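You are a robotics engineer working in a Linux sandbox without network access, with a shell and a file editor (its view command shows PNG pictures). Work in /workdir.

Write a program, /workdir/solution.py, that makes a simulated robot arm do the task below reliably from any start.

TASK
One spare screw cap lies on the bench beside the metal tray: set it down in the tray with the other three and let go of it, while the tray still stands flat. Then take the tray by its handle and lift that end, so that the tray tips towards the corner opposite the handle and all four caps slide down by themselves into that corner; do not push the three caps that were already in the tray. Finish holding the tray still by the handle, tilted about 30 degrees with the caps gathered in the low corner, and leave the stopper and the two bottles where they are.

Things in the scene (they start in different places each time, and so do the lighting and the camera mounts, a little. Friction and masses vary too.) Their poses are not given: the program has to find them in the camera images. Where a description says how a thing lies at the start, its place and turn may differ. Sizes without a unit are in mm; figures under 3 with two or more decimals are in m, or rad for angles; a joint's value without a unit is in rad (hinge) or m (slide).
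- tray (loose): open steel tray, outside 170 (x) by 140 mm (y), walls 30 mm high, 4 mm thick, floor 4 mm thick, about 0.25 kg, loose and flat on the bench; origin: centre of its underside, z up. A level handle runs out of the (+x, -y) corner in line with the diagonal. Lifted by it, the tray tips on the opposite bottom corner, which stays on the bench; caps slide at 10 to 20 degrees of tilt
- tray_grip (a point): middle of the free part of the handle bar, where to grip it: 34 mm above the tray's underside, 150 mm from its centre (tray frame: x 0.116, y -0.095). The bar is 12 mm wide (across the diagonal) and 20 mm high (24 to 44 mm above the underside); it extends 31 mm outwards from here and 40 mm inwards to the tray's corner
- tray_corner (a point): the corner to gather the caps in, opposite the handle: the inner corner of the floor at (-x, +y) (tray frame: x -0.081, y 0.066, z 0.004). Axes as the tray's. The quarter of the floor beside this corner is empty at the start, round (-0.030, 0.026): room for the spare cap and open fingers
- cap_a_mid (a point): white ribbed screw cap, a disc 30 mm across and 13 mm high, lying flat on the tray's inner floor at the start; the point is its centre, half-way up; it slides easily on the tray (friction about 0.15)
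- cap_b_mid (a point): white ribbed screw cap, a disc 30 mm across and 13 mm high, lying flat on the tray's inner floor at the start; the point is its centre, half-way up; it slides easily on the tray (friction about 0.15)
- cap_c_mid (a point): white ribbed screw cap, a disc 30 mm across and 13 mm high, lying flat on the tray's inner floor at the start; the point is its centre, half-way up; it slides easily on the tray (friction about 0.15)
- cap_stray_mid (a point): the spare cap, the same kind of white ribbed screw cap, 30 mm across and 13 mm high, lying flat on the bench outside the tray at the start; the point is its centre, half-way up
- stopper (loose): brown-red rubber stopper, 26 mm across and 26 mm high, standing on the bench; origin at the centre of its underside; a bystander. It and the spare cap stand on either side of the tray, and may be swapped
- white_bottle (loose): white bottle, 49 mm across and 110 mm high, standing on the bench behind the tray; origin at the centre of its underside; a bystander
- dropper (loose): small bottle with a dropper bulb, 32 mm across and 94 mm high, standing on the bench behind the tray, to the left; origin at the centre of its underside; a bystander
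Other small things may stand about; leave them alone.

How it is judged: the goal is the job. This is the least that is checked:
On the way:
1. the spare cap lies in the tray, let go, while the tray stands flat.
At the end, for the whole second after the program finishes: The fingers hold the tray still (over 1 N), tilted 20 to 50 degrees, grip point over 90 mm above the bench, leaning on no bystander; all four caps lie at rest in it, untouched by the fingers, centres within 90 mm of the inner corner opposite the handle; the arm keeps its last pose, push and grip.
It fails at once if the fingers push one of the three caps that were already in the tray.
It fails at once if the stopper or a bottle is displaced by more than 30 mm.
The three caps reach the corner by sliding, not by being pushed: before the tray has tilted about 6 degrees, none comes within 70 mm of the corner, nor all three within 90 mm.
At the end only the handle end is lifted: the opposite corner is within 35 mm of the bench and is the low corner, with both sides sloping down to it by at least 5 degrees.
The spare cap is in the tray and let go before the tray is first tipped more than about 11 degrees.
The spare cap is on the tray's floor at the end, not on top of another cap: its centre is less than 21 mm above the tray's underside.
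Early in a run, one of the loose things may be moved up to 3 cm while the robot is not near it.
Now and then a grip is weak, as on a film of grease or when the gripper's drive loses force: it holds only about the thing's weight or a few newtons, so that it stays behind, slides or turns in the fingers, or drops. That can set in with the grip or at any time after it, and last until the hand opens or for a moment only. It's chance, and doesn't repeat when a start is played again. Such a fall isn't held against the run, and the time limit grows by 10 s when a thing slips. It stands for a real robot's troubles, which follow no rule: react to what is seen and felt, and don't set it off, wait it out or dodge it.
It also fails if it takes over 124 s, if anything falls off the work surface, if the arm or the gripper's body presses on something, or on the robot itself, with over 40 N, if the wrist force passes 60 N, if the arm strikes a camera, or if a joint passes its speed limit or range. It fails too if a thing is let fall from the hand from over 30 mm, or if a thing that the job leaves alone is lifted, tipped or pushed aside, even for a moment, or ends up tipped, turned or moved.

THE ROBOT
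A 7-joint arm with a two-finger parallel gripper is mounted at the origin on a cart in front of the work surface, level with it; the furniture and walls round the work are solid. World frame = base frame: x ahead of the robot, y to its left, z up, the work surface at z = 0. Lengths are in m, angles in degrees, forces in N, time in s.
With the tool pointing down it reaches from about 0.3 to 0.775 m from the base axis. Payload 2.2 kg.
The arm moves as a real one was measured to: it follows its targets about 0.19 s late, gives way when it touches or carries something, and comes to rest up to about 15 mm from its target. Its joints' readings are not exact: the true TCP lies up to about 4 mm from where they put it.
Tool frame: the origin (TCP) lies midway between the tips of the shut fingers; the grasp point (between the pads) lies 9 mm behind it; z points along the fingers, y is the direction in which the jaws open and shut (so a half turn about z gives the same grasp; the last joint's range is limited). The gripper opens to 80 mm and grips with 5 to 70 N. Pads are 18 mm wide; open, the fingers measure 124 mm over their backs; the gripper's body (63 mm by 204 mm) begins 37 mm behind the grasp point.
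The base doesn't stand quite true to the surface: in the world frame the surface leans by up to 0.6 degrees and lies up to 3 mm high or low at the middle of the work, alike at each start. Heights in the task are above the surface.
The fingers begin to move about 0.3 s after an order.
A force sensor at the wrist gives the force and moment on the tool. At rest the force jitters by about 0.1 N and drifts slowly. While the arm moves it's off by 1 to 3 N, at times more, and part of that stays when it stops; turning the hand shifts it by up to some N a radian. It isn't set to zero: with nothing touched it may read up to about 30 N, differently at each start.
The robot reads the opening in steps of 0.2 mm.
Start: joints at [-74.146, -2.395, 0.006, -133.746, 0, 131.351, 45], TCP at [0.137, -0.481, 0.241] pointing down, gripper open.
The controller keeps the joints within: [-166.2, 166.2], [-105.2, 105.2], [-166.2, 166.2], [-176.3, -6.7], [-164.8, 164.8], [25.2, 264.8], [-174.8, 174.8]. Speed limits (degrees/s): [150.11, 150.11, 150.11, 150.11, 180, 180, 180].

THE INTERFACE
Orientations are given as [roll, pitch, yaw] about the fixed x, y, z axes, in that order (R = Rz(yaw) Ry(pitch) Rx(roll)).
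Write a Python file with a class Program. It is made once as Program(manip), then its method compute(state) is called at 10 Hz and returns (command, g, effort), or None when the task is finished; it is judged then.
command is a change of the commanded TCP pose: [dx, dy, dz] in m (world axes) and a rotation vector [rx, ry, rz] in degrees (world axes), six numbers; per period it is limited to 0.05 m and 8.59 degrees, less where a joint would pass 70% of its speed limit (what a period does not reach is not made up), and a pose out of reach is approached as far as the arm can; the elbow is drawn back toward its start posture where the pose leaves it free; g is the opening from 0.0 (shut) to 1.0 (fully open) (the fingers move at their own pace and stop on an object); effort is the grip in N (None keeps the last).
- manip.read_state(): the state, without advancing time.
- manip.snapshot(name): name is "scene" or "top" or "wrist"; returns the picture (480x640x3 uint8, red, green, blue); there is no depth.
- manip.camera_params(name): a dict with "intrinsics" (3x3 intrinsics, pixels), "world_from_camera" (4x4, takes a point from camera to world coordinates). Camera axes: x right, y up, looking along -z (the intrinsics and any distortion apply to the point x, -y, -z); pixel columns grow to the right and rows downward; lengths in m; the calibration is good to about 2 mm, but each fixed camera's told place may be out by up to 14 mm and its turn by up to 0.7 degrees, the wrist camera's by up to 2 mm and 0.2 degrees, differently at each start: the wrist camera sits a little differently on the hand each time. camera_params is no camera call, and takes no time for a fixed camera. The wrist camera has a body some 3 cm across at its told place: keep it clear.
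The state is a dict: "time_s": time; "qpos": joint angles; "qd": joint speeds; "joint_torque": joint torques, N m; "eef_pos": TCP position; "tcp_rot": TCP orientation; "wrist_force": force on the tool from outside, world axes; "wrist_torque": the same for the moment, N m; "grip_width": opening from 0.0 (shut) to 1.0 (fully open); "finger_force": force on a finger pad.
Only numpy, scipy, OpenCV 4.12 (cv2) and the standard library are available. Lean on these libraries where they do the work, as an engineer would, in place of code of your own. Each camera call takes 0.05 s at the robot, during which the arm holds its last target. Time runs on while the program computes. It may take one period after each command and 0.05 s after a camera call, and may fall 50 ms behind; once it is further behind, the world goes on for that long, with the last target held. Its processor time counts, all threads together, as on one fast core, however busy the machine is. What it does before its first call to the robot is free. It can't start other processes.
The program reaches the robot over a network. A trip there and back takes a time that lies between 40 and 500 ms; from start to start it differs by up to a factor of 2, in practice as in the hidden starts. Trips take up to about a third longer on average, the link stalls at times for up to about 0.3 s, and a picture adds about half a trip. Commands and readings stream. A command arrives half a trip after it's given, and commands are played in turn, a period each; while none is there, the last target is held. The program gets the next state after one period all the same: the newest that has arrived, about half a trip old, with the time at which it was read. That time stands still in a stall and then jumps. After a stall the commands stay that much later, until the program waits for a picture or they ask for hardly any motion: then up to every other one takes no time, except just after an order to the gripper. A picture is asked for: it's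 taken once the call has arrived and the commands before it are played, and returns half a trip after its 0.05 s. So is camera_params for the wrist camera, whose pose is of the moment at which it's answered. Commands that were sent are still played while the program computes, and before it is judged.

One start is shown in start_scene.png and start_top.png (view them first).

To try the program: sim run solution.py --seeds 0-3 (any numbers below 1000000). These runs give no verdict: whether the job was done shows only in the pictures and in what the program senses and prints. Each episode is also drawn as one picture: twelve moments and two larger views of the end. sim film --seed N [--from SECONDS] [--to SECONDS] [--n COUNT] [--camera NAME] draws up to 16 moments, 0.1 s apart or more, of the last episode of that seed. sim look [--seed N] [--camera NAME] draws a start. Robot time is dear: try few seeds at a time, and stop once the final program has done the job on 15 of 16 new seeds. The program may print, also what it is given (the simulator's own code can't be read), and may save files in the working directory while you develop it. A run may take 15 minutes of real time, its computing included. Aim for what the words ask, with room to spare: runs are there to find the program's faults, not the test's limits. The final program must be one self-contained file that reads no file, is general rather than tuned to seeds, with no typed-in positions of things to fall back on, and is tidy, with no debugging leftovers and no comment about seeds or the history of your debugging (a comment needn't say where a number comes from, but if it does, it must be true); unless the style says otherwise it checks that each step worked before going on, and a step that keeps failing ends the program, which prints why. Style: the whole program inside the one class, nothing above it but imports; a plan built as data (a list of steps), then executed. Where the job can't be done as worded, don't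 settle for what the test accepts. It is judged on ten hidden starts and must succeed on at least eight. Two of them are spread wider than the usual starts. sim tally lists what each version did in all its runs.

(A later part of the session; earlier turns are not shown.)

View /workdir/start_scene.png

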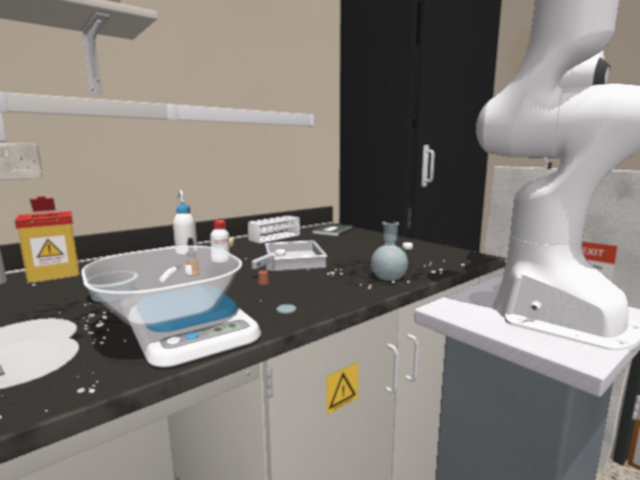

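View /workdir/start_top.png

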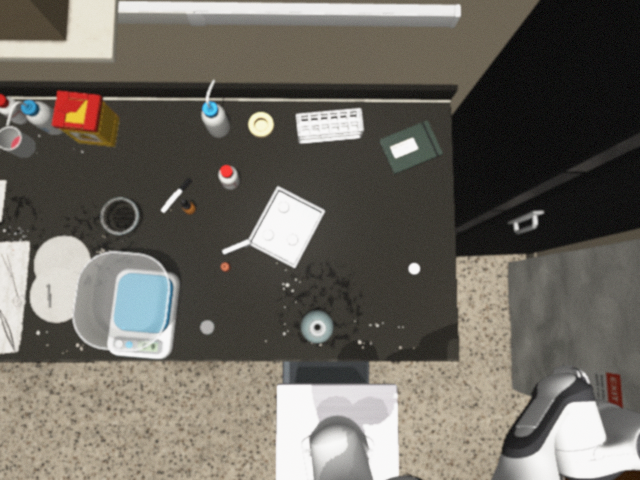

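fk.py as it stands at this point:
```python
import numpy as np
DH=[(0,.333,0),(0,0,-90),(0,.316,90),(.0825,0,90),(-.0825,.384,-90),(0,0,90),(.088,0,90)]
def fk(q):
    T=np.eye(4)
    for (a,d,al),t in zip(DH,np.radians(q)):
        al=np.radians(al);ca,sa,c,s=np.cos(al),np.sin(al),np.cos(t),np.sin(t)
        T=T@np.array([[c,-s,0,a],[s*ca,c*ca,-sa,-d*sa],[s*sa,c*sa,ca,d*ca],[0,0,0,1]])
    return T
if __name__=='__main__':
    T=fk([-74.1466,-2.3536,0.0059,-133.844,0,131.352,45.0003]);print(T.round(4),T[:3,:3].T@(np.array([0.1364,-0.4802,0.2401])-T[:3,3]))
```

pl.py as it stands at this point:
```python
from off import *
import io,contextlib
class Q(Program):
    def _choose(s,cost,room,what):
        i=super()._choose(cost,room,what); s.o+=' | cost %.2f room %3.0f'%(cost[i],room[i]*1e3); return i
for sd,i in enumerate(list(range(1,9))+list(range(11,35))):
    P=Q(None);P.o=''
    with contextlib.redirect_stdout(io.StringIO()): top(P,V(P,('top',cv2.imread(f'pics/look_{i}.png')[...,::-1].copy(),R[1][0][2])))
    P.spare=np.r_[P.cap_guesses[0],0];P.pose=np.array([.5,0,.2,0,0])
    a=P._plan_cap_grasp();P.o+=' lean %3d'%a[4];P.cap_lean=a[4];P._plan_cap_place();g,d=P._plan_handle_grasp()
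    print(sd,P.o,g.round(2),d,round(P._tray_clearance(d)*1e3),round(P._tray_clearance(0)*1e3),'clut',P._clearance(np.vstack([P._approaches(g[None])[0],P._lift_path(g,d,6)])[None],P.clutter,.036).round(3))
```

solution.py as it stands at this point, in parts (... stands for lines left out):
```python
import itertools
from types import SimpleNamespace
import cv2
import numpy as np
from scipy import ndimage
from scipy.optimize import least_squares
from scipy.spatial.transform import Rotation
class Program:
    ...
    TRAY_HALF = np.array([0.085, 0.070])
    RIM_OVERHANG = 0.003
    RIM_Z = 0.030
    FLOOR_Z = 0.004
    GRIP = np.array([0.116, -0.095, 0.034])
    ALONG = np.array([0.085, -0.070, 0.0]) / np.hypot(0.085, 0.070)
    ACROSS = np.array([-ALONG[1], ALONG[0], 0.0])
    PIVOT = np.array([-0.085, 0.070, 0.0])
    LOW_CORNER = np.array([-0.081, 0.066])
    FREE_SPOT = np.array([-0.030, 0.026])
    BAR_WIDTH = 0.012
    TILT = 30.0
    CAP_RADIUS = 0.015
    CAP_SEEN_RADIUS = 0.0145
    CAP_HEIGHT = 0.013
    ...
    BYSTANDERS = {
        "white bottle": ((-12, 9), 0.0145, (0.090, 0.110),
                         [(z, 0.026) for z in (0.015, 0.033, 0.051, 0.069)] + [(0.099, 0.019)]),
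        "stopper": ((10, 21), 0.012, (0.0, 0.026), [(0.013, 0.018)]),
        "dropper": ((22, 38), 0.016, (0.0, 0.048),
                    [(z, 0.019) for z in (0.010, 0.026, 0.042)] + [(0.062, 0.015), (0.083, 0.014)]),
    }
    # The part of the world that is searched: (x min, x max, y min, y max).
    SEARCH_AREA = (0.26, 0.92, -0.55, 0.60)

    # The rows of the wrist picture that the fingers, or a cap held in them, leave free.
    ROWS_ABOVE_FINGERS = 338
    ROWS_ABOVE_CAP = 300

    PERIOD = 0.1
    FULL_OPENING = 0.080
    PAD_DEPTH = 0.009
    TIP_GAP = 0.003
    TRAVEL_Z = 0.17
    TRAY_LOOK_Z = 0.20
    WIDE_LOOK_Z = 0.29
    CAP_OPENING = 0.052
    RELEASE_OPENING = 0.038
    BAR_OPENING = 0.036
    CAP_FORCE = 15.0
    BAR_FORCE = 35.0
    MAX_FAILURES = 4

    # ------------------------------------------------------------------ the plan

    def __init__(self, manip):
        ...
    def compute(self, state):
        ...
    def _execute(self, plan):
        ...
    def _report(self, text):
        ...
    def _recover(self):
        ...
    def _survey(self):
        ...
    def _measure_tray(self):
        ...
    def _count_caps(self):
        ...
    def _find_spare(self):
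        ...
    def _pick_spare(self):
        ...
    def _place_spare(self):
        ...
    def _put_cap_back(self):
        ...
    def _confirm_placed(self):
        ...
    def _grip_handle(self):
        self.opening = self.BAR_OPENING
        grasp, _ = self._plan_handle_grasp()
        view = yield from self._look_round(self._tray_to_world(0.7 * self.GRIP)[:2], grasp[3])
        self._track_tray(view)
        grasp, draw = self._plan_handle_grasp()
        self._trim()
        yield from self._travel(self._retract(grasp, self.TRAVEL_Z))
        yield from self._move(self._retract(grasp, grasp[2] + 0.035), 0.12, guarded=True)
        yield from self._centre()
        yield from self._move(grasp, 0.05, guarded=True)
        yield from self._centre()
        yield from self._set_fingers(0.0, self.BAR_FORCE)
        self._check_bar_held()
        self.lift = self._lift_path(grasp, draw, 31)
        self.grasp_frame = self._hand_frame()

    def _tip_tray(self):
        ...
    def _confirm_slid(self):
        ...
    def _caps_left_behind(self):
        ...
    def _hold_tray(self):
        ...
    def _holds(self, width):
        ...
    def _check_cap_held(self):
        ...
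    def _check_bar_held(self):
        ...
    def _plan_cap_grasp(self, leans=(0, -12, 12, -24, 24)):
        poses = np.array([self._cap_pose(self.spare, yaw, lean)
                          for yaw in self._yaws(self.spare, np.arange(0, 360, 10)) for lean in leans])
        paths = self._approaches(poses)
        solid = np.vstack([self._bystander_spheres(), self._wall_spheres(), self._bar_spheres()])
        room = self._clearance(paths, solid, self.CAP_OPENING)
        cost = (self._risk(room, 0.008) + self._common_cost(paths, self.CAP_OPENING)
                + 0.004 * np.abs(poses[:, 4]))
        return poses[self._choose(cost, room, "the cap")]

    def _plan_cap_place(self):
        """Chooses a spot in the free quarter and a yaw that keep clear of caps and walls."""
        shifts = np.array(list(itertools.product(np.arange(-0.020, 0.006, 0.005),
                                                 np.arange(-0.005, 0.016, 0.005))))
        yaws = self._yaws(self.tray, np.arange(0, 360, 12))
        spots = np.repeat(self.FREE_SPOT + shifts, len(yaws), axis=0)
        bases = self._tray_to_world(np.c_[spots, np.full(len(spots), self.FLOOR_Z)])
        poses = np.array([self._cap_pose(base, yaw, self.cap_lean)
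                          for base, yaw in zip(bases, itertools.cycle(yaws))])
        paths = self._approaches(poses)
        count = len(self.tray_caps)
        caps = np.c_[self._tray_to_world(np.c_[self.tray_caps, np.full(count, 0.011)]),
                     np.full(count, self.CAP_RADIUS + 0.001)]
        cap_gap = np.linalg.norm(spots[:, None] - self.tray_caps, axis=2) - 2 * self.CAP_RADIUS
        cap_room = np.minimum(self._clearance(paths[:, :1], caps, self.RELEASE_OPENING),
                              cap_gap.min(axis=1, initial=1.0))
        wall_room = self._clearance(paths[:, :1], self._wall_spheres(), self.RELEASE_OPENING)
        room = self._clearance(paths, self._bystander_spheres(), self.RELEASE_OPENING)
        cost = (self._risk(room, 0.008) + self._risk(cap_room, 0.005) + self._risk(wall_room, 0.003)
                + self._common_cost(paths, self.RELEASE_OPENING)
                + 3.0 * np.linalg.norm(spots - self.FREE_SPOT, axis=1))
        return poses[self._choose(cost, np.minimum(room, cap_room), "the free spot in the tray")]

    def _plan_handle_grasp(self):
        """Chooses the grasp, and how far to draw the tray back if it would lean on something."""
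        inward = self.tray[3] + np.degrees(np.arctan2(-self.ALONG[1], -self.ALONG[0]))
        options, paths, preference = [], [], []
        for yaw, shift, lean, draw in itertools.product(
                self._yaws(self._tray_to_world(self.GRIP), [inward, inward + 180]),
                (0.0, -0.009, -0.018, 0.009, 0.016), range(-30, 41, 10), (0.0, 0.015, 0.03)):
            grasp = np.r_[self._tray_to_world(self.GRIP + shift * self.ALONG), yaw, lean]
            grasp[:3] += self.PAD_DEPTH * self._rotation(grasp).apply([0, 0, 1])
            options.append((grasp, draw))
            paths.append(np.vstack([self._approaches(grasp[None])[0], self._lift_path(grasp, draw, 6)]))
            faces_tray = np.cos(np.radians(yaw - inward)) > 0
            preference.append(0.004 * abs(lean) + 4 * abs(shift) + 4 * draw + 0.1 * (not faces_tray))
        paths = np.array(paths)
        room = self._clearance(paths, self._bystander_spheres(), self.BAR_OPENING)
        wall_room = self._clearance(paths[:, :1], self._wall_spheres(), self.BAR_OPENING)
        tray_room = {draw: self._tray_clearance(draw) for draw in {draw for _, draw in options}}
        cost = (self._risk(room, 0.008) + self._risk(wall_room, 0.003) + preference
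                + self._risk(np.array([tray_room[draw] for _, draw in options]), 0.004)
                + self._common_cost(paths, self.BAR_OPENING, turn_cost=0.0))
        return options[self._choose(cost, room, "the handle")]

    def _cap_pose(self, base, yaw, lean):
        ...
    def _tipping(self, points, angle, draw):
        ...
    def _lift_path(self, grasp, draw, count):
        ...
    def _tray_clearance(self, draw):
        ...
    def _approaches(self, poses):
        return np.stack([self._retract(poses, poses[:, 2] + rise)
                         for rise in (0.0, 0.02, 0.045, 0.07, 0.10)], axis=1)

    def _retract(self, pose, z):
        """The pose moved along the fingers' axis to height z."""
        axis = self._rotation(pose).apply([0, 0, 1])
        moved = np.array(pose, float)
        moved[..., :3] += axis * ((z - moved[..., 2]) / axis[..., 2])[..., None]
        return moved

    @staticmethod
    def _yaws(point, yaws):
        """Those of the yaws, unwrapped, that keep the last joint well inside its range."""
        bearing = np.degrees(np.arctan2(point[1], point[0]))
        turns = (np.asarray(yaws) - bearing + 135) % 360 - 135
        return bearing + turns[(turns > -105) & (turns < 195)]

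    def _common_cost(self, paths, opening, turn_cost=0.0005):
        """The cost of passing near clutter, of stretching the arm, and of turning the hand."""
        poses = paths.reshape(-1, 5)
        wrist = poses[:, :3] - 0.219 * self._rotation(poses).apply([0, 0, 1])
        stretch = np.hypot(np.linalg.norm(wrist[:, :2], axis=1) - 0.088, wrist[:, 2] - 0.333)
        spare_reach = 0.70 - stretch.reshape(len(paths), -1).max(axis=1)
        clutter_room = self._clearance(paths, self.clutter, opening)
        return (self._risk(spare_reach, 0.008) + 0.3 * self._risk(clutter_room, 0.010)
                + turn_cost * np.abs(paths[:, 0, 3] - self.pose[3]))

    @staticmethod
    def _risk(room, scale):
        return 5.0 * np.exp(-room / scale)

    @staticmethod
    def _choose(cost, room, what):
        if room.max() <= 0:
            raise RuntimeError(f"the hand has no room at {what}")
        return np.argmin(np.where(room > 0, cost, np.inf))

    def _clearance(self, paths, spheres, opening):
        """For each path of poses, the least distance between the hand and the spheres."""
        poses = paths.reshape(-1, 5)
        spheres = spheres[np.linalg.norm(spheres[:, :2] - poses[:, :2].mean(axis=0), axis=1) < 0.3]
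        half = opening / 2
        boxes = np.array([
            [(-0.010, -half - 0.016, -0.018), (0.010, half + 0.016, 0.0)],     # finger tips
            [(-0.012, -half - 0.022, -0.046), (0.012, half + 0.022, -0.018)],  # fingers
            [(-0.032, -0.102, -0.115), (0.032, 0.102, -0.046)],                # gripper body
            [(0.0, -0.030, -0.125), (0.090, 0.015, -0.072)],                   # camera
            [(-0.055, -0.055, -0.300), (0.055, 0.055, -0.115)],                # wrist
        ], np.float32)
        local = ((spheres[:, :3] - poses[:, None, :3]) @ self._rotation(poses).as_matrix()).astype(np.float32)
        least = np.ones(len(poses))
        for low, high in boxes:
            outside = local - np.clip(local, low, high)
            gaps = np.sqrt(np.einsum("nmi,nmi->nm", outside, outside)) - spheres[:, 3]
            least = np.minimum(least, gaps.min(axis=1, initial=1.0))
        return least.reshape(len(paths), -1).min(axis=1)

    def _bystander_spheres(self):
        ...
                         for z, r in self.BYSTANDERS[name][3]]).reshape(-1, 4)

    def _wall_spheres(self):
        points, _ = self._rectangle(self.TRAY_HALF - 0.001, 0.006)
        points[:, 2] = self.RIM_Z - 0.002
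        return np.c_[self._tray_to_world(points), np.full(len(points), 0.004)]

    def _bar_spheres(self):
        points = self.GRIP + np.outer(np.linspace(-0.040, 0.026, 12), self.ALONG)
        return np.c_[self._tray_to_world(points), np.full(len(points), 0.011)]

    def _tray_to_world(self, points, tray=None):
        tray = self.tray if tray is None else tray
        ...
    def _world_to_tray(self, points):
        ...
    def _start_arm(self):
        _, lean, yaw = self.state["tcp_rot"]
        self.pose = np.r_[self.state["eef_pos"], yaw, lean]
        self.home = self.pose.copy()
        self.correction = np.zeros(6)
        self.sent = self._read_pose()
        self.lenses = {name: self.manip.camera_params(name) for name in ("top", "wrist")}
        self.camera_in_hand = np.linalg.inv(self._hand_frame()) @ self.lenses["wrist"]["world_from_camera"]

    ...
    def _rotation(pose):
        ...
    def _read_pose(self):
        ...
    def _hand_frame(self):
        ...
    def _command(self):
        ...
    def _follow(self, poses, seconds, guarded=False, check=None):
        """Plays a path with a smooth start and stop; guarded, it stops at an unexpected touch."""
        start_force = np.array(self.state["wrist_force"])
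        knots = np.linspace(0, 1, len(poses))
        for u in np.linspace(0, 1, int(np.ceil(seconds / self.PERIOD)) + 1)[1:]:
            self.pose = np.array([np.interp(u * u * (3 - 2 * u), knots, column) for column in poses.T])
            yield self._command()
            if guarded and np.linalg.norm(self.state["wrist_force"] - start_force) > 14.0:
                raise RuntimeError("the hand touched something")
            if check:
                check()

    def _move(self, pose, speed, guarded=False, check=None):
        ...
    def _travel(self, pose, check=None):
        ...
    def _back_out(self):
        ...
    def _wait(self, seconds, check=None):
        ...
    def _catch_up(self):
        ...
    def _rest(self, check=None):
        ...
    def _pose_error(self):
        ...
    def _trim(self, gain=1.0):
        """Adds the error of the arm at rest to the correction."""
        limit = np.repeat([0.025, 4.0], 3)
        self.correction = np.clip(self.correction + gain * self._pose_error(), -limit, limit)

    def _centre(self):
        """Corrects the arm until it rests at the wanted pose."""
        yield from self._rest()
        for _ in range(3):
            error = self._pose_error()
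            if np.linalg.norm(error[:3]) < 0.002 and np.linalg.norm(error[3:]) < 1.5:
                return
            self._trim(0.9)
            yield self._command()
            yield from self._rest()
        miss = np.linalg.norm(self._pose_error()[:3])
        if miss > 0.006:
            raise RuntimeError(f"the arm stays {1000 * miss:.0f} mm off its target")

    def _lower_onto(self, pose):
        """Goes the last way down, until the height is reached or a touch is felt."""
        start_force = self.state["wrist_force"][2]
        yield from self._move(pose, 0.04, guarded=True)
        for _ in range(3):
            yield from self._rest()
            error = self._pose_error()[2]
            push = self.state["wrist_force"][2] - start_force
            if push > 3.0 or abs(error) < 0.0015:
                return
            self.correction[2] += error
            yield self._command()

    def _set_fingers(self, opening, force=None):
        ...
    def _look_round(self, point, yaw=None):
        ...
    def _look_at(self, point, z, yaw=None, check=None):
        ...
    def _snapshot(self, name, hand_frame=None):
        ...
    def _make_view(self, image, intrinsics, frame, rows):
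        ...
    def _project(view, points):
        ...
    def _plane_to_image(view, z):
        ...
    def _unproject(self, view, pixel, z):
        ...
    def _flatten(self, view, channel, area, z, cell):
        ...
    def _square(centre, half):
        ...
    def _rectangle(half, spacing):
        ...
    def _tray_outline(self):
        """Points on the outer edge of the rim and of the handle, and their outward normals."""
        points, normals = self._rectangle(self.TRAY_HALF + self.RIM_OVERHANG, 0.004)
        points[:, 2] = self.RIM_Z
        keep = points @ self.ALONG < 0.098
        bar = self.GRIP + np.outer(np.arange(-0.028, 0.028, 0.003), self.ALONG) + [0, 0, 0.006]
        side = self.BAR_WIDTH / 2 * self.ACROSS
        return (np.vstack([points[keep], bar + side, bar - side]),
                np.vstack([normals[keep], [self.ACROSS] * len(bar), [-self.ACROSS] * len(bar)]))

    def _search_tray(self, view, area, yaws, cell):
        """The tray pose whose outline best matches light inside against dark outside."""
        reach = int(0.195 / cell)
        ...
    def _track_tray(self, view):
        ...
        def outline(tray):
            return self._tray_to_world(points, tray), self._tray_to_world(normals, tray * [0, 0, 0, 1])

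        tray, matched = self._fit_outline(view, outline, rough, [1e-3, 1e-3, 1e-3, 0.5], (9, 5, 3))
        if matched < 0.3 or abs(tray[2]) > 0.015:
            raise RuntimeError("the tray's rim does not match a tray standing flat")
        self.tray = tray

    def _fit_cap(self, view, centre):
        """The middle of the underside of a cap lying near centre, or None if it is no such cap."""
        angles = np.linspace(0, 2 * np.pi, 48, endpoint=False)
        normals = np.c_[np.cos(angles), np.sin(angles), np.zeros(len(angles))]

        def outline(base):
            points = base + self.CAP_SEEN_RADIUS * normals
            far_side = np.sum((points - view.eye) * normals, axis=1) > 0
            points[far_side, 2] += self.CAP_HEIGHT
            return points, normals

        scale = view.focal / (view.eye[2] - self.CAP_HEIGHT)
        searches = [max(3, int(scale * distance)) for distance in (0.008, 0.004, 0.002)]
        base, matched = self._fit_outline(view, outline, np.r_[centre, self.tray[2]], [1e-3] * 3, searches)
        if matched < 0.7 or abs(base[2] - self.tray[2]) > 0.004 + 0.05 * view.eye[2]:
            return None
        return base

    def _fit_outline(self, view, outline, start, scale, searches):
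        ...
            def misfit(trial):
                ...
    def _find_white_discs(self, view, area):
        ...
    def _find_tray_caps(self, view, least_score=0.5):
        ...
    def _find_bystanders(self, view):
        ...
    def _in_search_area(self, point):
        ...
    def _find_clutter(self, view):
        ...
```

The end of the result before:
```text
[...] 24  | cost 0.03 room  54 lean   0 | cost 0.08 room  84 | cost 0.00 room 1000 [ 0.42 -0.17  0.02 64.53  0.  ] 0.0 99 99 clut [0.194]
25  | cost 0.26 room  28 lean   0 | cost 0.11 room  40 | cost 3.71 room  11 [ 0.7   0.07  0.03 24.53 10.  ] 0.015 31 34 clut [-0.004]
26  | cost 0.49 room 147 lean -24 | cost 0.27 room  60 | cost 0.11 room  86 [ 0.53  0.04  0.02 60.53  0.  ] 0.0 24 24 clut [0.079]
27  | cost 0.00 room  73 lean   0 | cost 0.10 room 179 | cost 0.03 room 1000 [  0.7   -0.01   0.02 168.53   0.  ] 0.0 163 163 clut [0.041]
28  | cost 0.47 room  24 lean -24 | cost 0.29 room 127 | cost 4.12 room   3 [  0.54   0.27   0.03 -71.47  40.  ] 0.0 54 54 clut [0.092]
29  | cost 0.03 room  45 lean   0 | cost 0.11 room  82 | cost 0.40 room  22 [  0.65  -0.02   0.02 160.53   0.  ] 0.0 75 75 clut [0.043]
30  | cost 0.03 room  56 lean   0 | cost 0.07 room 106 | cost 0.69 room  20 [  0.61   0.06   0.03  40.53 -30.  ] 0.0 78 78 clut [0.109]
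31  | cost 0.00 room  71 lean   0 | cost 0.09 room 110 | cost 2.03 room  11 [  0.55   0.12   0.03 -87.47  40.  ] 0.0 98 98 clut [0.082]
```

```bash
cd /workdir; cat > ik.py <<'E'
import numpy as np,pickle
from fk import fk
from scipy.spatial.transform import Rotation as Rot
np.set_printoptions(precision=0,suppress=True,linewidth=200)
Q0=np.array([-74.146,-2.395,0.006,-133.746,0,131.351,45])
H=np.eye(4);H[:3,:3]=Rot.from_euler('z',-45,degrees=True).as_matrix();H[2,3]=.2192
def ik(p,q):
    R=Rot.from_euler('xyz',[180,p[4],p[3]],degrees=True).as_matrix()
    for _ in range(12):
        Ts=[fk(q[:k+1]) for k in range(7)];T=Ts[-1]@H
        J=np.array([np.r_[np.cross(t[:3,2],T[:3,3]-t[:3,3]),t[:3,2]] for t in Ts]).T
        e=np.r_[p[:3]-T[:3,3],Rot.from_matrix(R@T[:3,:3].T).as_rotvec()]
        Ji=J.T@np.linalg.inv(J@J.T+1e-5*np.eye(6))
        n=np.zeros(7);n[2]=-np.radians(q[2])*.5
        q=q+np.degrees(Ji@e+(np.eye(7)-Ji@J)@n)
    return q
for f in ('old/r_636_-46.pk','old/r_548_2.pk'):
    rec,log=pickle.load(open(f,'rb'));q=log[-1][0]['qpos'];print(q,log[-1][1]*[1e3,1e3,1e3,1,1],ik(log[-1][1],q))
for r in (.38,.5,.62,.7):
  for turn in (-112,-90,-60,0,90,180,205):
    out=[]
    for lean,z in ((-70,.15),(-30,.03),(0,.03),(32,.15),(40,.03),(72,.15)):
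        q=np.array([0,20,0,-130,0,150,45.])
        for u in np.linspace(0,1,8): q=ik(np.array([r,0,z,turn*u,0]),q)
        for u in np.linspace(0,1,8): q=ik(np.array([r,0,z,turn,lean*u]),q)
        out.append('%d:(%d %d %d %d)'%(lean,*q[3:]))
    print(r,turn,*out)
E
python3 ik.py
```

```text
[ -12.   29.   10. -104.   20.  112.   86.] [577.  43. 156. -54.  32.] [  -4.   29.    0. -103.   25.  108.   83.]
[  -4.   29.    8. -111.    9.  159.   15.] [681.  54. 161.  25. -22.] [   3.   27.    2. -113.   19.  159.    8.]
0.38 -112 -70:(-128 -41 88 204) -30:(-144 -42 139 202) 0:(-157 0 172 156) 32:(-159 59 143 97) 40:(-151 87 140 63) 72:(-153 77 104 64)
0.38 -90 -70:(-141 -57 97 203) -30:(-148 -61 145 199) 0:(-157 0 172 134) 32:(-153 44 132 88) 40:(-146 62 135 64) 72:(-140 57 96 65)
0.38 -60 -70:(-158 -85 109 205) -30:(-152 -94 153 199) 0:(-157 0 172 104) 32:(-144 28 120 74) 40:(-137 36 126 62) 72:(-123 36 83 64)
0.38 0 -70:(-169 0 281 45) -30:(-167 0 227 45) 0:(-157 0 172 45) 32:(-135 0 110 45) 40:(-127 0 116 45) 72:(-104 0 67 45)
0.38 90 -70:(-141 57 97 -113) -30:(-148 61 145 -109) 0:(-157 0 172 -44) 32:(-153 -44 132 1) 40:(-146 -62 135 25) 72:(-140 -57 96 24)
0.38 180 -70:(-105 0 69 -135) -30:(-136 0 128 -134) 0:(-157 0 172 -134) 32:(-177 0 203 -134) 40:(-166 0 246 -134) 72:(-168 0 284 -135)
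0.38 205 -70:(-109 -15 73 -145) -30:(-137 -13 130 -144) 0:(-157 0 172 -159) 32:(-162 105 170 -255) 40:(-163 -31 237 -152) 72:(-172 134 117 -305)
0.5 -112 -70:(-104 -45 82 196) -30:(-122 -35 131 193) 0:(-135 0 160 156) 32:(-139 55 141 104) 40:(-132 78 140 77) 72:(-134 82 106 71)
0.5 -90 -70:(-121 -61 96 195) -30:(-128 -51 140 186) 0:(-135 0 160 134) 32:(-132 42 129 94) 40:(-125 56 130 76) 72:(-120 62 94 74)
0.5 -60 -70:(-139 -90 112 198) -30:(-134 -79 153 181) 0:(-135 0 160 104) 32:(-121 27 114 79) 40:(-114 33 117 70) 72:(-97 41 75 72)
0.5 0 -70:(-153 0 261 45) -30:(-149 0 210 45) 0:(-135 0 160 45) 32:(-108 0 101 45) 40:(-99 0 102 45) 72:(-64 0 49 45)
0.5 90 -70:(-121 61 96 -105) -30:(-128 51 140 -96) 0:(-135 0 160 -44) 32:(-132 -42 129 -4) 40:(-125 -56 130 13) 72:(-120 -62 94 15)
0.5 180 -70:(-66 0 52 -134) -30:(-110 0 116 -134) 0:(-135 0 160 -134) 32:(-156 0 195 -134) 40:(-149 0 227 -134) 72:(-152 0 263 -134)
0.5 205 -70:(-74 -18 58 -150) -30:(-112 -12 118 -147) 0:(-135 0 160 -159) 32:(-143 90 169 -241) 40:(-145 -37 222 -138) 72:(-152 139 123 -301)
0.62 -112 -70:(-71 -49 74 184) -30:(-95 -30 121 184) 0:(-110 0 148 156) 32:(-116 49 137 113) 40:(-110 68 138 92) 72:(-113 83 107 81)
0.62 -90 -70:(-95 -63 93 184) -30:(-104 -42 133 174) 0:(-110 0 148 134) 32:(-106 38 123 102) 40:(-101 50 124 88) 72:(-95 64 91 84)
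0.62 -60 -70:(-118 -90 114 189) -30:(-113 -62 150 163) 0:(-110 0 148 104) 32:(-92 25 105 85) 40:(-83 31 105 79) 72:(-58 46 64 86)
0.62 0 -70:(-134 0 245 45) -30:(-127 0 196 45) 0:(-110 0 148 45) 32:(-72 0 86 45) 40:(-54 0 81 45) 72:(1792 0 -1412 44)
0.62 90 -70:(-95 63 93 -94) -30:(-104 42 133 -84) 0:(-110 0 148 -44) 32:(-106 -38 123 -12) 40:(-101 -50 124 1) 72:(-95 -64 91 5)
0.62 180 -70:(696 0 -329 -135) -30:(-75 0 99 -134) 0:(-110 0 148 -134) 32:(-133 0 186 -134) 40:(-129 0 211 -134) 72:(-133 0 247 -134)
0.62 205 -70:(3472 739 -1182 -2761) -30:(-78 -10 103 -151) 0:(-110 0 148 -159) 32:(-124 67 168 -220) 40:(-128 -7 201 -174) 72:(-130 138 130 -296)
0.7 -112 -70:(-58 -43 71 179) -30:(-68 -27 110 177) 0:(-88 0 137 156) 32:(-97 43 133 120) 40:(-92 60 135 102) 72:(-95 82 108 89)
0.7 -90 -70:(-72 -64 90 175) -30:(-83 -37 125 166) 0:(-88 0 137 134) 32:(-85 35 116 108) 40:(-79 45 117 97) 72:(-72 65 88 94)
0.7 -60 -70:(-101 -89 116 182) -30:(-96 -51 145 151) 0:(-88 0 137 104) 32:(-63 24 94 90) 40:(-46 29 90 88) 72:(-275 -1163 -211 -686)
0.7 0 -70:(-118 0 235 45) -30:(-110 0 186 45) 0:(-88 0 137 45) 32:(-44 0 74 45) 40:(-26 0 68 45) 72:(-21 0 46 45)
0.7 90 -70:(-72 64 90 -85) -30:(-83 37 125 -76) 0:(-88 0 137 -44) 32:(-85 -35 116 -18) 40:(-79 -45 117 -7) 72:(-72 -65 88 -4)
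0.7 180 -70:(2456 2490 -2935 -1040) -30:(-17 0 73 -134) 0:(-88 0 137 -134) 32:(-116 0 178 -134) 40:(-112 0 201 -134) 72:(-118 0 237 -134)
0.7 205 -70:(-1762 -8814 -591 -432) -30:(-8 -6 71 -157) 0:(-88 0 137 -159) 32:(-110 50 165 -205) 40:(-99 101 165 -254) 72:(-114 136 136 -290)
```

```bash
cd /workdir; cat > ik2.py <<'E'
import numpy as np,pickle
from fk import fk
from scipy.spatial.transform import Rotation as Rot
np.set_printoptions(precision=1,suppress=True,linewidth=200)
Q0=np.array([-74.146,-2.395,0.006,-133.746,0,131.351,45])
H=np.eye(4);H[:3,:3]=Rot.from_euler('z',-45,degrees=True).as_matrix();H[2,3]=.2192
def step(p,q,k,mask):
    R=Rot.from_euler('xyz',[180,p[4],p[3]],degrees=True).as_matrix()
    Ts=[fk(q[:k+1]) for k in range(7)];T=Ts[-1]@H
    J=np.array([np.r_[np.cross(t[:3,2],T[:3,3]-t[:3,3]),t[:3,2]] for t in Ts]).T
    e=np.r_[p[:3]-T[:3,3],Rot.from_matrix(R@T[:3,:3].T).as_rotvec()]
    Ji=np.linalg.pinv(J)
    return q+np.degrees(Ji@e)+(np.eye(7)-Ji@J)@((Q0-q)*k*mask)
for f in ('old/r_636_-46.pk','old/r_548_2.pk'):
  rec,log=pickle.load(open(f,'rb'));Q=np.array([l[0]['qpos'] for l in log])
  print(Q[::40])
  for mask in ([1]*7,[0,0,1,0,0,0,0]):
    for k in (.01,.03,.1,.3):
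        q=Q0;o=[]
        for l in log: q=step(l[1],q,k,np.array(mask));o.append(q)
        d=np.array(o)[:-5]-Q[5:];print(mask[0],k,np.sqrt((d**2).mean(0)),d[-1])
E
python3 ik2.py
```

```text
[[ -74.1   -2.4    0.  -133.8   -0.   131.4   45. ]
 [ -13.    21.2   11.7 -109.3   -6.4  130.4  120.8]
 [ -32.2   -6.3   -5.9 -150.2   -2.3  143.    79.4]
 [ -35.2  -21.4   -1.2 -146.4    0.4  125.6   77.9]
 [ -36.9   21.9   -0.3 -148.     0.4  169.9   76.7]
 [ -36.9   24.5   -0.1 -147.3    0.4  171.9   77.6]
 [ -36.9   24.5   -0.1 -147.3    0.4  172.    77.6]
 [ -36.6   -1.9    0.4 -149.3    0.4  148.6   76.4]
 [ -16.5   31.4   11.9  -99.6   -8.8  131.6  -74.6]
 [  -8.4   46.6    2.5  -97.1   -2.8  143.4  -79.5]
 [  -7.4   47.1    1.4  -96.9   -1.3  143.8  -80.4]
 [  -7.2   47.1    1.2  -96.4   -1.2  143.9  -80.5]
 [   2.    21.5   -4.4 -106.2    1.7  128.5  -26.2]
 [  12.    23.6   -3.5 -127.8    1.4  150.4  106.2]
 [   9.5   30.6   -1.  -124.7    1.4  155.4  106.2]
 [  -8.4   27.4    8.9 -109.9   17.9  121.7   88.1]]
1 0.01 [19.6  4.2 20.8  2.6 17.6  4.1 12.9] [-17.3   2.9  19.3   0.5  -9.7  -0.6   5.7]
1 0.03 [20.   4.4 21.4  2.6 17.9  4.3 12.8] [-14.8   2.3  16.4   0.6  -8.   -0.9   4.6]
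1 0.1 [20.5  4.5 22.   2.6 17.7  4.3 12.6] [-14.7   2.2  16.4   0.6  -7.9  -0.9   4.5]
1 0.3 [20.7  4.5 22.3  2.6 17.5  4.3 12.5] [-14.7   2.2  16.3   0.6  -7.9  -0.9   4.5]
0 0.01 [9.3 3.4 9.8 2.5 8.8 3.4 8.4] [-1.1  0.   0.8  1.   0.1 -2.7 -0.8]
0 0.03 [4.1 3.3 4.  2.5 3.9 3.3 6.5] [ 4.5 -0.3 -5.5  1.2  3.1 -3.6 -2.7]
0 0.1 [2.2 3.3 1.8 2.5 1.3 3.3 6.1] [ 6.7 -0.3 -8.   1.3  4.2 -3.9 -3.4]
0 0.3 [4.3 3.3 4.1 2.5 2.5 3.4 6.4] [ 8.3 -0.3 -9.8  1.4  5.  -4.2 -3.9]
[[ -74.1   -2.4    0.  -133.8    0.   131.4   45. ]
 [ -14.6    7.7   17.4 -128.2   -3.3  134.3  123.9]
 [  18.9   20.6   11.2  -97.6   -5.4  117.1  104.8]
 [  10.6   30.6   16.9  -98.4  -10.   126.2 -132.5]
 [  22.6   45.4    3.4  -98.    -3.9  143.2 -146.9]
 [  24.5   47.1    1.4  -97.3   -1.7  144.3 -148. ]
 [  24.8   47.1    1.1  -97.3   -1.3  144.4 -148.1]
 [  25.3   32.4    0.3  -98.3   -0.5  132.  -148.6]
 [   3.8   24.3   -3.7 -133.2    4.6  157.9 -114.1]
 [   0.7   30.5   -0.9 -131.2    3.4  161.6 -114.2]
 [  -0.1   30.6   -0.3 -130.9    2.5  161.9 -113.8]
 [  -0.3   13.6   -0.2 -131.8    2.3  146.9 -113.6]
 [   9.4   18.1   -7.4 -105.2    2.9  125.3   17.8]
 [   8.8   56.2   -3.6  -68.3   -0.2  114.9   26.7]
 [   8.3   57.7   -3.   -70.8   -0.8  119.2   26.9]
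 [  -0.8   32.4    5.3 -106.3    6.5  154.8   18.3]]
1 0.01 [36.2  9.8 38.8  3.9 37.6  8.6 23.4] [-22.6   1.6  22.3  -2.  -25.   -0.2  16.7]
1 0.03 [35.9  8.7 37.6  3.9 36.6  8.1 23.4] [-21.9   1.4  21.7  -2.  -24.1  -0.1  16.1]
1 0.1 [36.   8.5 37.4  3.9 36.6  8.1 23.6] [-22.7   1.7  22.4  -2.  -25.1  -0.2  16.8]
1 0.3 [36.2  8.6 37.5  3.9 36.6  8.1 23.7] [-22.8   1.7  22.5  -2.  -25.2  -0.3  16.9]
0 0.01 [24.7  7.9 27.5  3.6 27.4  6.4 16.3] [-4.5 -1.9  4.6 -2.3 -2.5  0.4  1.1]
0 0.03 [ 9.6  3.6 10.8  3.2 10.3  2.4  7.3] [ 1.8 -2.4 -1.7 -2.1  4.5 -0.1 -3.7]
0 0.1 [2.3 2.8 1.8 3.2 1.6 2.2 6.1] [ 2.4 -2.4 -2.3 -2.   5.1 -0.1 -4.1]
0 0.3 [5.7 2.8 5.5 3.2 3.5 2.2 7. ] [ 6.3 -2.5 -6.2 -1.8  9.1 -0.6 -6.8]
```

```bash
cd /workdir; python3 - <<'E'
s=open('solution.py').read()
def rep(a,b):
    global s
    assert s.count(a)==1,(s.count(a),a)
    s=s.replace(a,b)
def between(a,b,new):
    global s
    i=s.index(a);j=s.index(b,i);s=s[:i]+new+s[j:]
rep("BAR_OPENING = 0.036","BAR_OPENING = 0.028")
rep("    PERIOD = 0.1\n",'''    # The arm: modified Denavit-Hartenberg rows (a, d, alpha), the last one leading to the TCP.
    LINKS = ((0, 0.333, 0), (0, 0, -90), (0, 0.316, 90), (0.0825, 0, 90), (-0.0825, 0.384, -90),
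             (0, 0, 90), (0.088, 0, 90), (0, 0.219, 0))
    JOINT_RANGES = np.array([[-166.2, 166.2], [-105.2, 105.2], [-166.2, 166.2], [-176.3, -6.7],
                             [-164.8, 164.8], [25.2, 264.8], [-174.8, 174.8]])

    PERIOD = 0.1
''')
rep("+ 0.004 * np.abs(poses[:, 4]))","+ 0.012 * np.abs(poses[:, 4]))")
rep('self._choose(cost, room, "the cap")','self._choose(paths, cost, room, "the cap")')
rep('self._choose(cost, np.minimum(room, cap_room), "the free spot in the tray")','self._choose(paths, cost, np.minimum(room, cap_room), "the free spot in the tray")')
rep('self._choose(cost, room, "the handle")','self._choose(paths, cost, room, "the handle")')
rep('''        count = len(self.tray_caps)
        caps = np.c_[self._tray_to_world(np.c_[self.tray_caps, np.full(count, 0.011)]),
                     np.full(count, self.CAP_RADIUS + 0.001)]
''','''        down = paths[:, -1:]
''')
rep("self._clearance(paths[:, :1], caps, self.RELEASE_OPENING)","self._clearance(down, self._cap_spheres(), self.RELEASE_OPENING)")
rep("self._clearance(paths[:, :1], self._wall_spheres(), self.RELEASE_OPENING)","self._clearance(down, self._wall_spheres(), self.RELEASE_OPENING)")
rep('''        wall_room = self._clearance(paths[:, :1], self._wall_spheres(), self.BAR_OPENING)
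''','''        wall_room = self._clearance(np.array([[grasp] for grasp, _ in options]),
                                    np.vstack([self._wall_spheres(), self._cap_spheres()]), self.BAR_OPENING)
''')
rep("range(-30, 41, 10)","range(-40, 41, 10)")
rep("(0.0, 0.02, 0.045, 0.07, 0.10)","(0.14, 0.10, 0.07, 0.045, 0.02, 0.0)")
rep("    def _bar_spheres",'''    def _cap_spheres(self):
        centres = np.c_[self.tray_caps, np.full(len(self.tray_caps), 0.011)]
        return np.c_[self._tray_to_world(centres), np.full(len(centres), self.CAP_RADIUS + 0.001)]

    def _bar_spheres''')
between("    def _common_cost","    @staticmethod\n    def _risk",'''    def _common_cost(self, paths, opening, turn_cost=0.0005):
        """The cost of passing near clutter and of turning the hand."""
        return (0.3 * self._risk(self._clearance(paths, self.clutter, opening), 0.010)
                + turn_cost * np.abs(paths[:, 0, 3] - self.pose[3]))

''')
between("    @staticmethod\n    def _choose","    def _clearance",'''    def _choose(self, paths, cost, room, what):
        """The index of the cheapest path that touches nothing and that the arm can follow."""
        refused = set()
        for index in np.argsort(cost):
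            posture = tuple(paths[index, 0, 3:])
            if room[index] > 0 and posture not in refused:
                if self._can_follow(paths[index]):
                    return index
                refused.add(posture)
        raise RuntimeError(f"the hand has no room at {what}")

    def _can_follow(self, path):
        """Steps a model of the arm along the path, its elbow drawn back as the controller does."""
        joints = np.radians(self.state["qpos"])
        way = np.vstack([np.linspace(self.pose, path[0], 16)]
                        + [np.linspace(a, b, 3)[1:] for a, b in zip(path, path[1:])] + [path[-1]] * 5)
        for pose, rotation in zip(way, self._rotation(way).as_matrix()):
            frames = self._link_frames(joints)
            tcp, axes = frames[-1], frames[:-1, :3, 2]
            jacobian = np.hstack([np.cross(axes, tcp[:3, 3] - frames[:-1, :3, 3]), axes]).T
            error = np.r_[pose[:3] - tcp[:3, 3], Rotation.from_matrix(rotation @ tcp[:3, :3].T).as_rotvec()]
            pull = -0.3 * joints * (np.arange(7) == 2)
            joints = joints + pull + np.linalg.pinv(jacobian) @ (error - jacobian @ pull)
            low, high = self.JOINT_RANGES.T
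            if min((np.degrees(joints) - low).min(), (high - np.degrees(joints)).min()) < 8 or joints[3] > -0.7:
                return False
        return True

    def _link_frames(self, joints):
        frames = [np.eye(4)]
        for (a, d, alpha), angle in zip(self.LINKS, [*joints, -np.pi / 4]):
            ca, sa, c, s = np.cos(np.radians(alpha)), np.sin(np.radians(alpha)), np.cos(angle), np.sin(angle)
            frames.append(frames[-1] @ [[c, -s, 0, a], [s * ca, c * ca, -sa, -d * sa],
                                        [s * sa, c * sa, ca, d * ca], [0, 0, 0, 1]])
        return np.array(frames[1:])

''')
rep('''        yield from self._move(self._retract(grasp, grasp[2] + 0.035), 0.12, guarded=True)
        yield from self._centre()
''','''        yield from self._move(self._retract(grasp, grasp[2] + 0.05), 0.12, guarded=True)
        yield from self._rest()
        shift = self._fit_bar(self._snapshot("wrist"))
        self.tray[:3] += shift
        grasp[:3] += shift
        self._trim()
        yield from self._move(self._retract(grasp, grasp[2] + 0.03), 0.06, guarded=True)
        yield from self._centre()
''')
rep('''        keep = points @ self.ALONG < 0.098
        bar = self.GRIP + np.outer(np.arange(-0.028, 0.028, 0.003), self.ALONG) + [0, 0, 0.006]
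        side = self.BAR_WIDTH / 2 * self.ACROSS
        return (np.vstack([points[keep], bar + side, bar - side]),
                np.vstack([normals[keep], [self.ACROSS] * len(bar), [-self.ACROSS] * len(bar)]))
''','''        keep = points @ self.ALONG < 0.098
        bar_points, bar_normals = self._bar_outline(0.003)
        return np.vstack([points[keep], bar_points]), np.vstack([normals[keep], bar_normals])

    def _bar_outline(self, spacing):
        middle = self.GRIP + np.outer(np.arange(-0.028, 0.028, spacing), self.ALONG) + [0, 0, 0.006]
        normals = np.repeat([self.ACROSS, -self.ACROSS], len(middle), axis=0)
        return np.vstack([middle, middle]) + self.BAR_WIDTH / 2 * normals, normals
''')
rep("    def _fit_cap(",'''    def _fit_bar(self, view):
        """How far the handle lies to the side of where it is thought to be; zero if that is unclear."""
        points, normals = self._bar_outline(0.001)
        points, normals = self._tray_to_world(points), self._tray_to_world(normals, self.tray * [0, 0, 0, 1])

        def outline(params):
            shift, widening = params
            return points + shift * normals[0] + widening * normals, normals

        (shift, widening), matched = self._fit_outline(view, outline, np.zeros(2), [1e-3] * 2, (26, 8, 4))
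        return shift * normals[0] * (matched > 0.3 and abs(widening) < 0.0015)

    def _fit_cap(''')
rep('''        start_force = np.array(self.state["wrist_force"])
        knots''','''        self.free_force = np.array(self.state["wrist_force"])
        knots''')
rep('''            if guarded and np.linalg.norm(self.state["wrist_force"] - start_force) > 14.0:
                raise RuntimeError("the hand touched something")
            if check:
                check()
''','''            if guarded:
                self._check_untouched()
            if check:
                check()

    def _check_untouched(self):
        if np.linalg.norm(self.state["wrist_force"] - self.free_force) > 12.0:
            raise RuntimeError("the hand touched something")
''')
rep('''        limit = np.repeat([0.025, 4.0], 3)
        self.correction = np.clip(self.correction + gain * self._pose_error(), -limit, limit)''','''        limit = np.repeat([0.02, 4.0], 3)
        self.correction += np.clip(gain * self._pose_error(), -limit, limit)''')
rep('''            error = self._pose_error()
            if np.linalg.norm(error[:3])''','''            self._check_untouched()
            error = self._pose_error()
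            if np.linalg.norm(error[:3])''')
rep('''        start_force = self.state["wrist_force"][2]
''','')
rep('''self.state["wrist_force"][2] - start_force''','''self.state["wrist_force"][2] - self.free_force[2]''')
rep("        self.correction = np.zeros(6)\n","        self.correction = np.zeros(6)\n        self.free_force = np.array(self.state[\"wrist_force\"])\n")
open('solution.py','w').write(s)
E
sed -i 's/_choose(s,cost,room,what)/_choose(s,paths,cost,room,what)/; s/_choose(cost,room,what)/_choose(paths,cost,room,what)/' pl.py mkdbg.py
sed -i "s/P.pose=np.array(\[.5,0,.2,0,0\])/P.pose=np.array([.55,0,.18,0,0]);P.state={'qpos':np.array([0,12,0,-126,0,137,45.])};t=time.time()/; s/print(sd,P.o/print(sd,round(time.time()-t,1),P.o/" pl.py; python3 pl.py; python3 mkdbg.py
```

```text
0 1.4  | cost 0.38 room  33 lean -24 | cost 0.37 room 114 | cost 0.00 room 1000 [ 0.48 -0.2   0.02 72.53  0.  ] 0.0 82 82 clut [0.118]
1 0.9  | cost 0.17 room  43 lean   0 | cost 0.12 room 130 | cost 0.55 room  27 [  0.52   0.11   0.03 144.53  40.  ] 0.0 106 106 clut [0.121]
2 0.8  | cost 0.43 room  35 lean  24 | cost 0.52 room  35 | cost 0.21 room 145 [ 0.46 -0.03  0.03 48.53 10.  ] 0.0 21 21 clut [0.027]
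3 0.7  | cost 0.03 room  55 lean   0 | cost 0.08 room  98 | cost 0.02 room 1000 [ 0.45 -0.07  0.02 24.53  0.  ] 0.0 86 86 clut [0.045]
4 1.2  | cost 0.03 room  44 lean   0 | cost 0.09 room  88 | cost 0.00 room 1000 [ 0.54 -0.17  0.02 68.53  0.  ] 0.0 111 111 clut [0.066]
5 1.3  | cost 0.04 room  50 lean   0 | cost 0.09 room  76 | cost 0.19 room 109 [  0.65  -0.13   0.03 104.53  20.  ] 0.0 94 94 clut [0.032]
6 1.1  | cost 0.91 room  17 lean  12 | cost 0.12 room  56 | cost 0.03 room  42 [  0.44   0.21   0.03 -67.47   0.  ] 0.0 56 56 clut [0.055]
7 0.8  | cost 0.46 room  31 lean  24 | cost 0.38 room  47 | cost 0.43 room  27 [ 0.66  0.22  0.03 36.53 10.  ] 0.015 32 35 clut [0.067]
8 1.2  | cost 0.00 room 188 lean   0 | cost 0.14 room 129 | cost 0.01 room  53 [  0.52   0.08   0.02 -51.47   0.  ] 0.0 120 120 clut [0.096]
9 0.9  | cost 0.00 room  86 lean   0 | cost 0.10 room 1000 | cost 0.00 room  91 [  0.39   0.11   0.03 -55.47   0.  ] 0.0 202 202 clut [0.168]
10 1.0  | cost 0.06 room  38 lean   0 | cost 0.09 room  51 | cost 0.00 room  98 [ 0.48 -0.06  0.02 76.53  0.  ] 0.0 82 82 clut [0.069]
11 1.0  | cost 0.03 room  87 lean   0 | cost 0.11 room  96 | cost 0.96 room  17 [  0.45   0.02   0.03 120.53  30.  ] 0.0 79 79 clut [0.031]
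12 1.0  | cost 0.00 room 118 lean   0 | cost 0.11 room  48 | cost 0.08 room 109 [  0.54  -0.05   0.02 100.53   0.  ] 0.015 22 14 clut [0.122]
13 0.9  | cost 0.24 room  54 lean  12 | cost 0.10 room  71 | cost 0.53 room 125 [  0.45   0.05   0.03 -59.47  30.  ] 0.0 30 30 clut [0.014]
14 0.7  | cost 0.10 room  58 lean   0 | cost 0.09 room  82 | cost 0.00 room 130 [  0.47   0.04   0.02 -95.47   0.  ] 0.0 50 50 clut [0.065]
15 0.7  | cost 0.20 room 123 lean  12 | cost 0.08 room 112 | cost 0.00 room 173 [  0.51   0.05   0.03 -99.47   0.  ] 0.0 54 54 clut [0.067]
16 0.9  | cost 0.22 room  30 lean   0 | cost 0.13 room 181 | cost 0.00 room  57 [  0.51   0.02   0.02 -51.47   0.  ] 0.0 151 151 clut [0.08]
17 1.3  | cost 0.00 room  67 lean   0 | cost 0.10 room  50 | cost 0.00 room 129 [ 0.53 -0.08  0.02 88.53  0.  ] 0.0 46 46 clut [0.1]
18 1.1  | cost 0.36 room  48 lean  12 | cost 0.11 room  56 | cost 0.00 room 116 [  0.63  -0.01   0.02 148.53   0.  ] 0.0 54 54 clut [0.061]
19 1.3  | cost 0.00 room 106 lean   0 | cost 0.11 room  74 | cost 0.02 room  47 [  0.5    0.15   0.02 -59.47   0.  ] 0.0 68 68 clut [0.062]
20 0.9  | cost 0.05 room  65 lean   0 | cost 0.14 room  57 | cost 0.01 room 143 [  0.61  -0.19   0.02 108.53   0.  ] 0.0 53 53 clut [0.047]
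21 0.7  | cost 0.19 room  34 lean   0 | cost 0.07 room 172 | cost 0.24 room  37 [  0.63   0.01   0.03  60.53 -20.  ] 0.0 130 130 clut [0.047]
22 1.2  | cost 0.16 room  55 lean   0 | cost 0.12 room  50 | cost 0.04 room 131 [  0.39   0.14   0.03 -39.47   0.  ] 0.0 25 25 clut [0.038]
23 1.3  | cost 0.14 room  38 lean   0 | cost 0.09 room 128 | cost 0.01 room  93 [  0.67   0.03   0.02 180.53   0.  ] 0.0 88 88 clut [0.058]
24 0.9  | cost 0.03 room  54 lean   0 | cost 0.08 room  84 | cost 0.00 room 1000 [ 0.42 -0.17  0.02 64.53  0.  ] 0.0 99 99 clut [0.194]
25 0.8  | cost 0.26 room  28 lean   0 | cost 0.11 room  40 | cost 3.64 room  11 [ 0.7   0.07  0.03 24.53 10.  ] 0.015 31 34 clut [-0.004]
26 0.6  | cost 0.69 room 147 lean -24 | cost 0.27 room  60 | cost 0.11 room  86 [ 0.53  0.04  0.02 60.53  0.  ] 0.0 24 24 clut [0.079]
27 0.9  | cost 0.00 room  73 lean   0 | cost 0.10 room 179 | cost 0.03 room 1000 [  0.7   -0.01   0.02 168.53   0.  ] 0.0 163 163 clut [0.041]
28 1.5  | cost 0.66 room  24 lean -24 | cost 0.29 room 127 | cost 4.12 room   3 [  0.54   0.27   0.03 -71.47  40.  ] 0.0 54 54 clut [0.092]
29 1.4  | cost 0.03 room  45 lean   0 | cost 0.11 room  82 | cost 0.40 room  22 [  0.65  -0.02   0.02 160.53   0.  ] 0.0 75 75 clut [0.043]
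30 0.9  | cost 0.03 room  56 lean   0 | cost 0.07 room 106 | cost 0.63 room  21 [  0.61   0.06   0.03  40.53 -30.  ] 0.0 78 78 clut [0.109]
31 0.9  | cost 0.00 room  71 lean   0 | cost 0.09 room 110 | cost 2.03 room  11 [  0.55   0.12   0.03 -87.47  40.  ] 0.0 98 98 clut [0.082]
```

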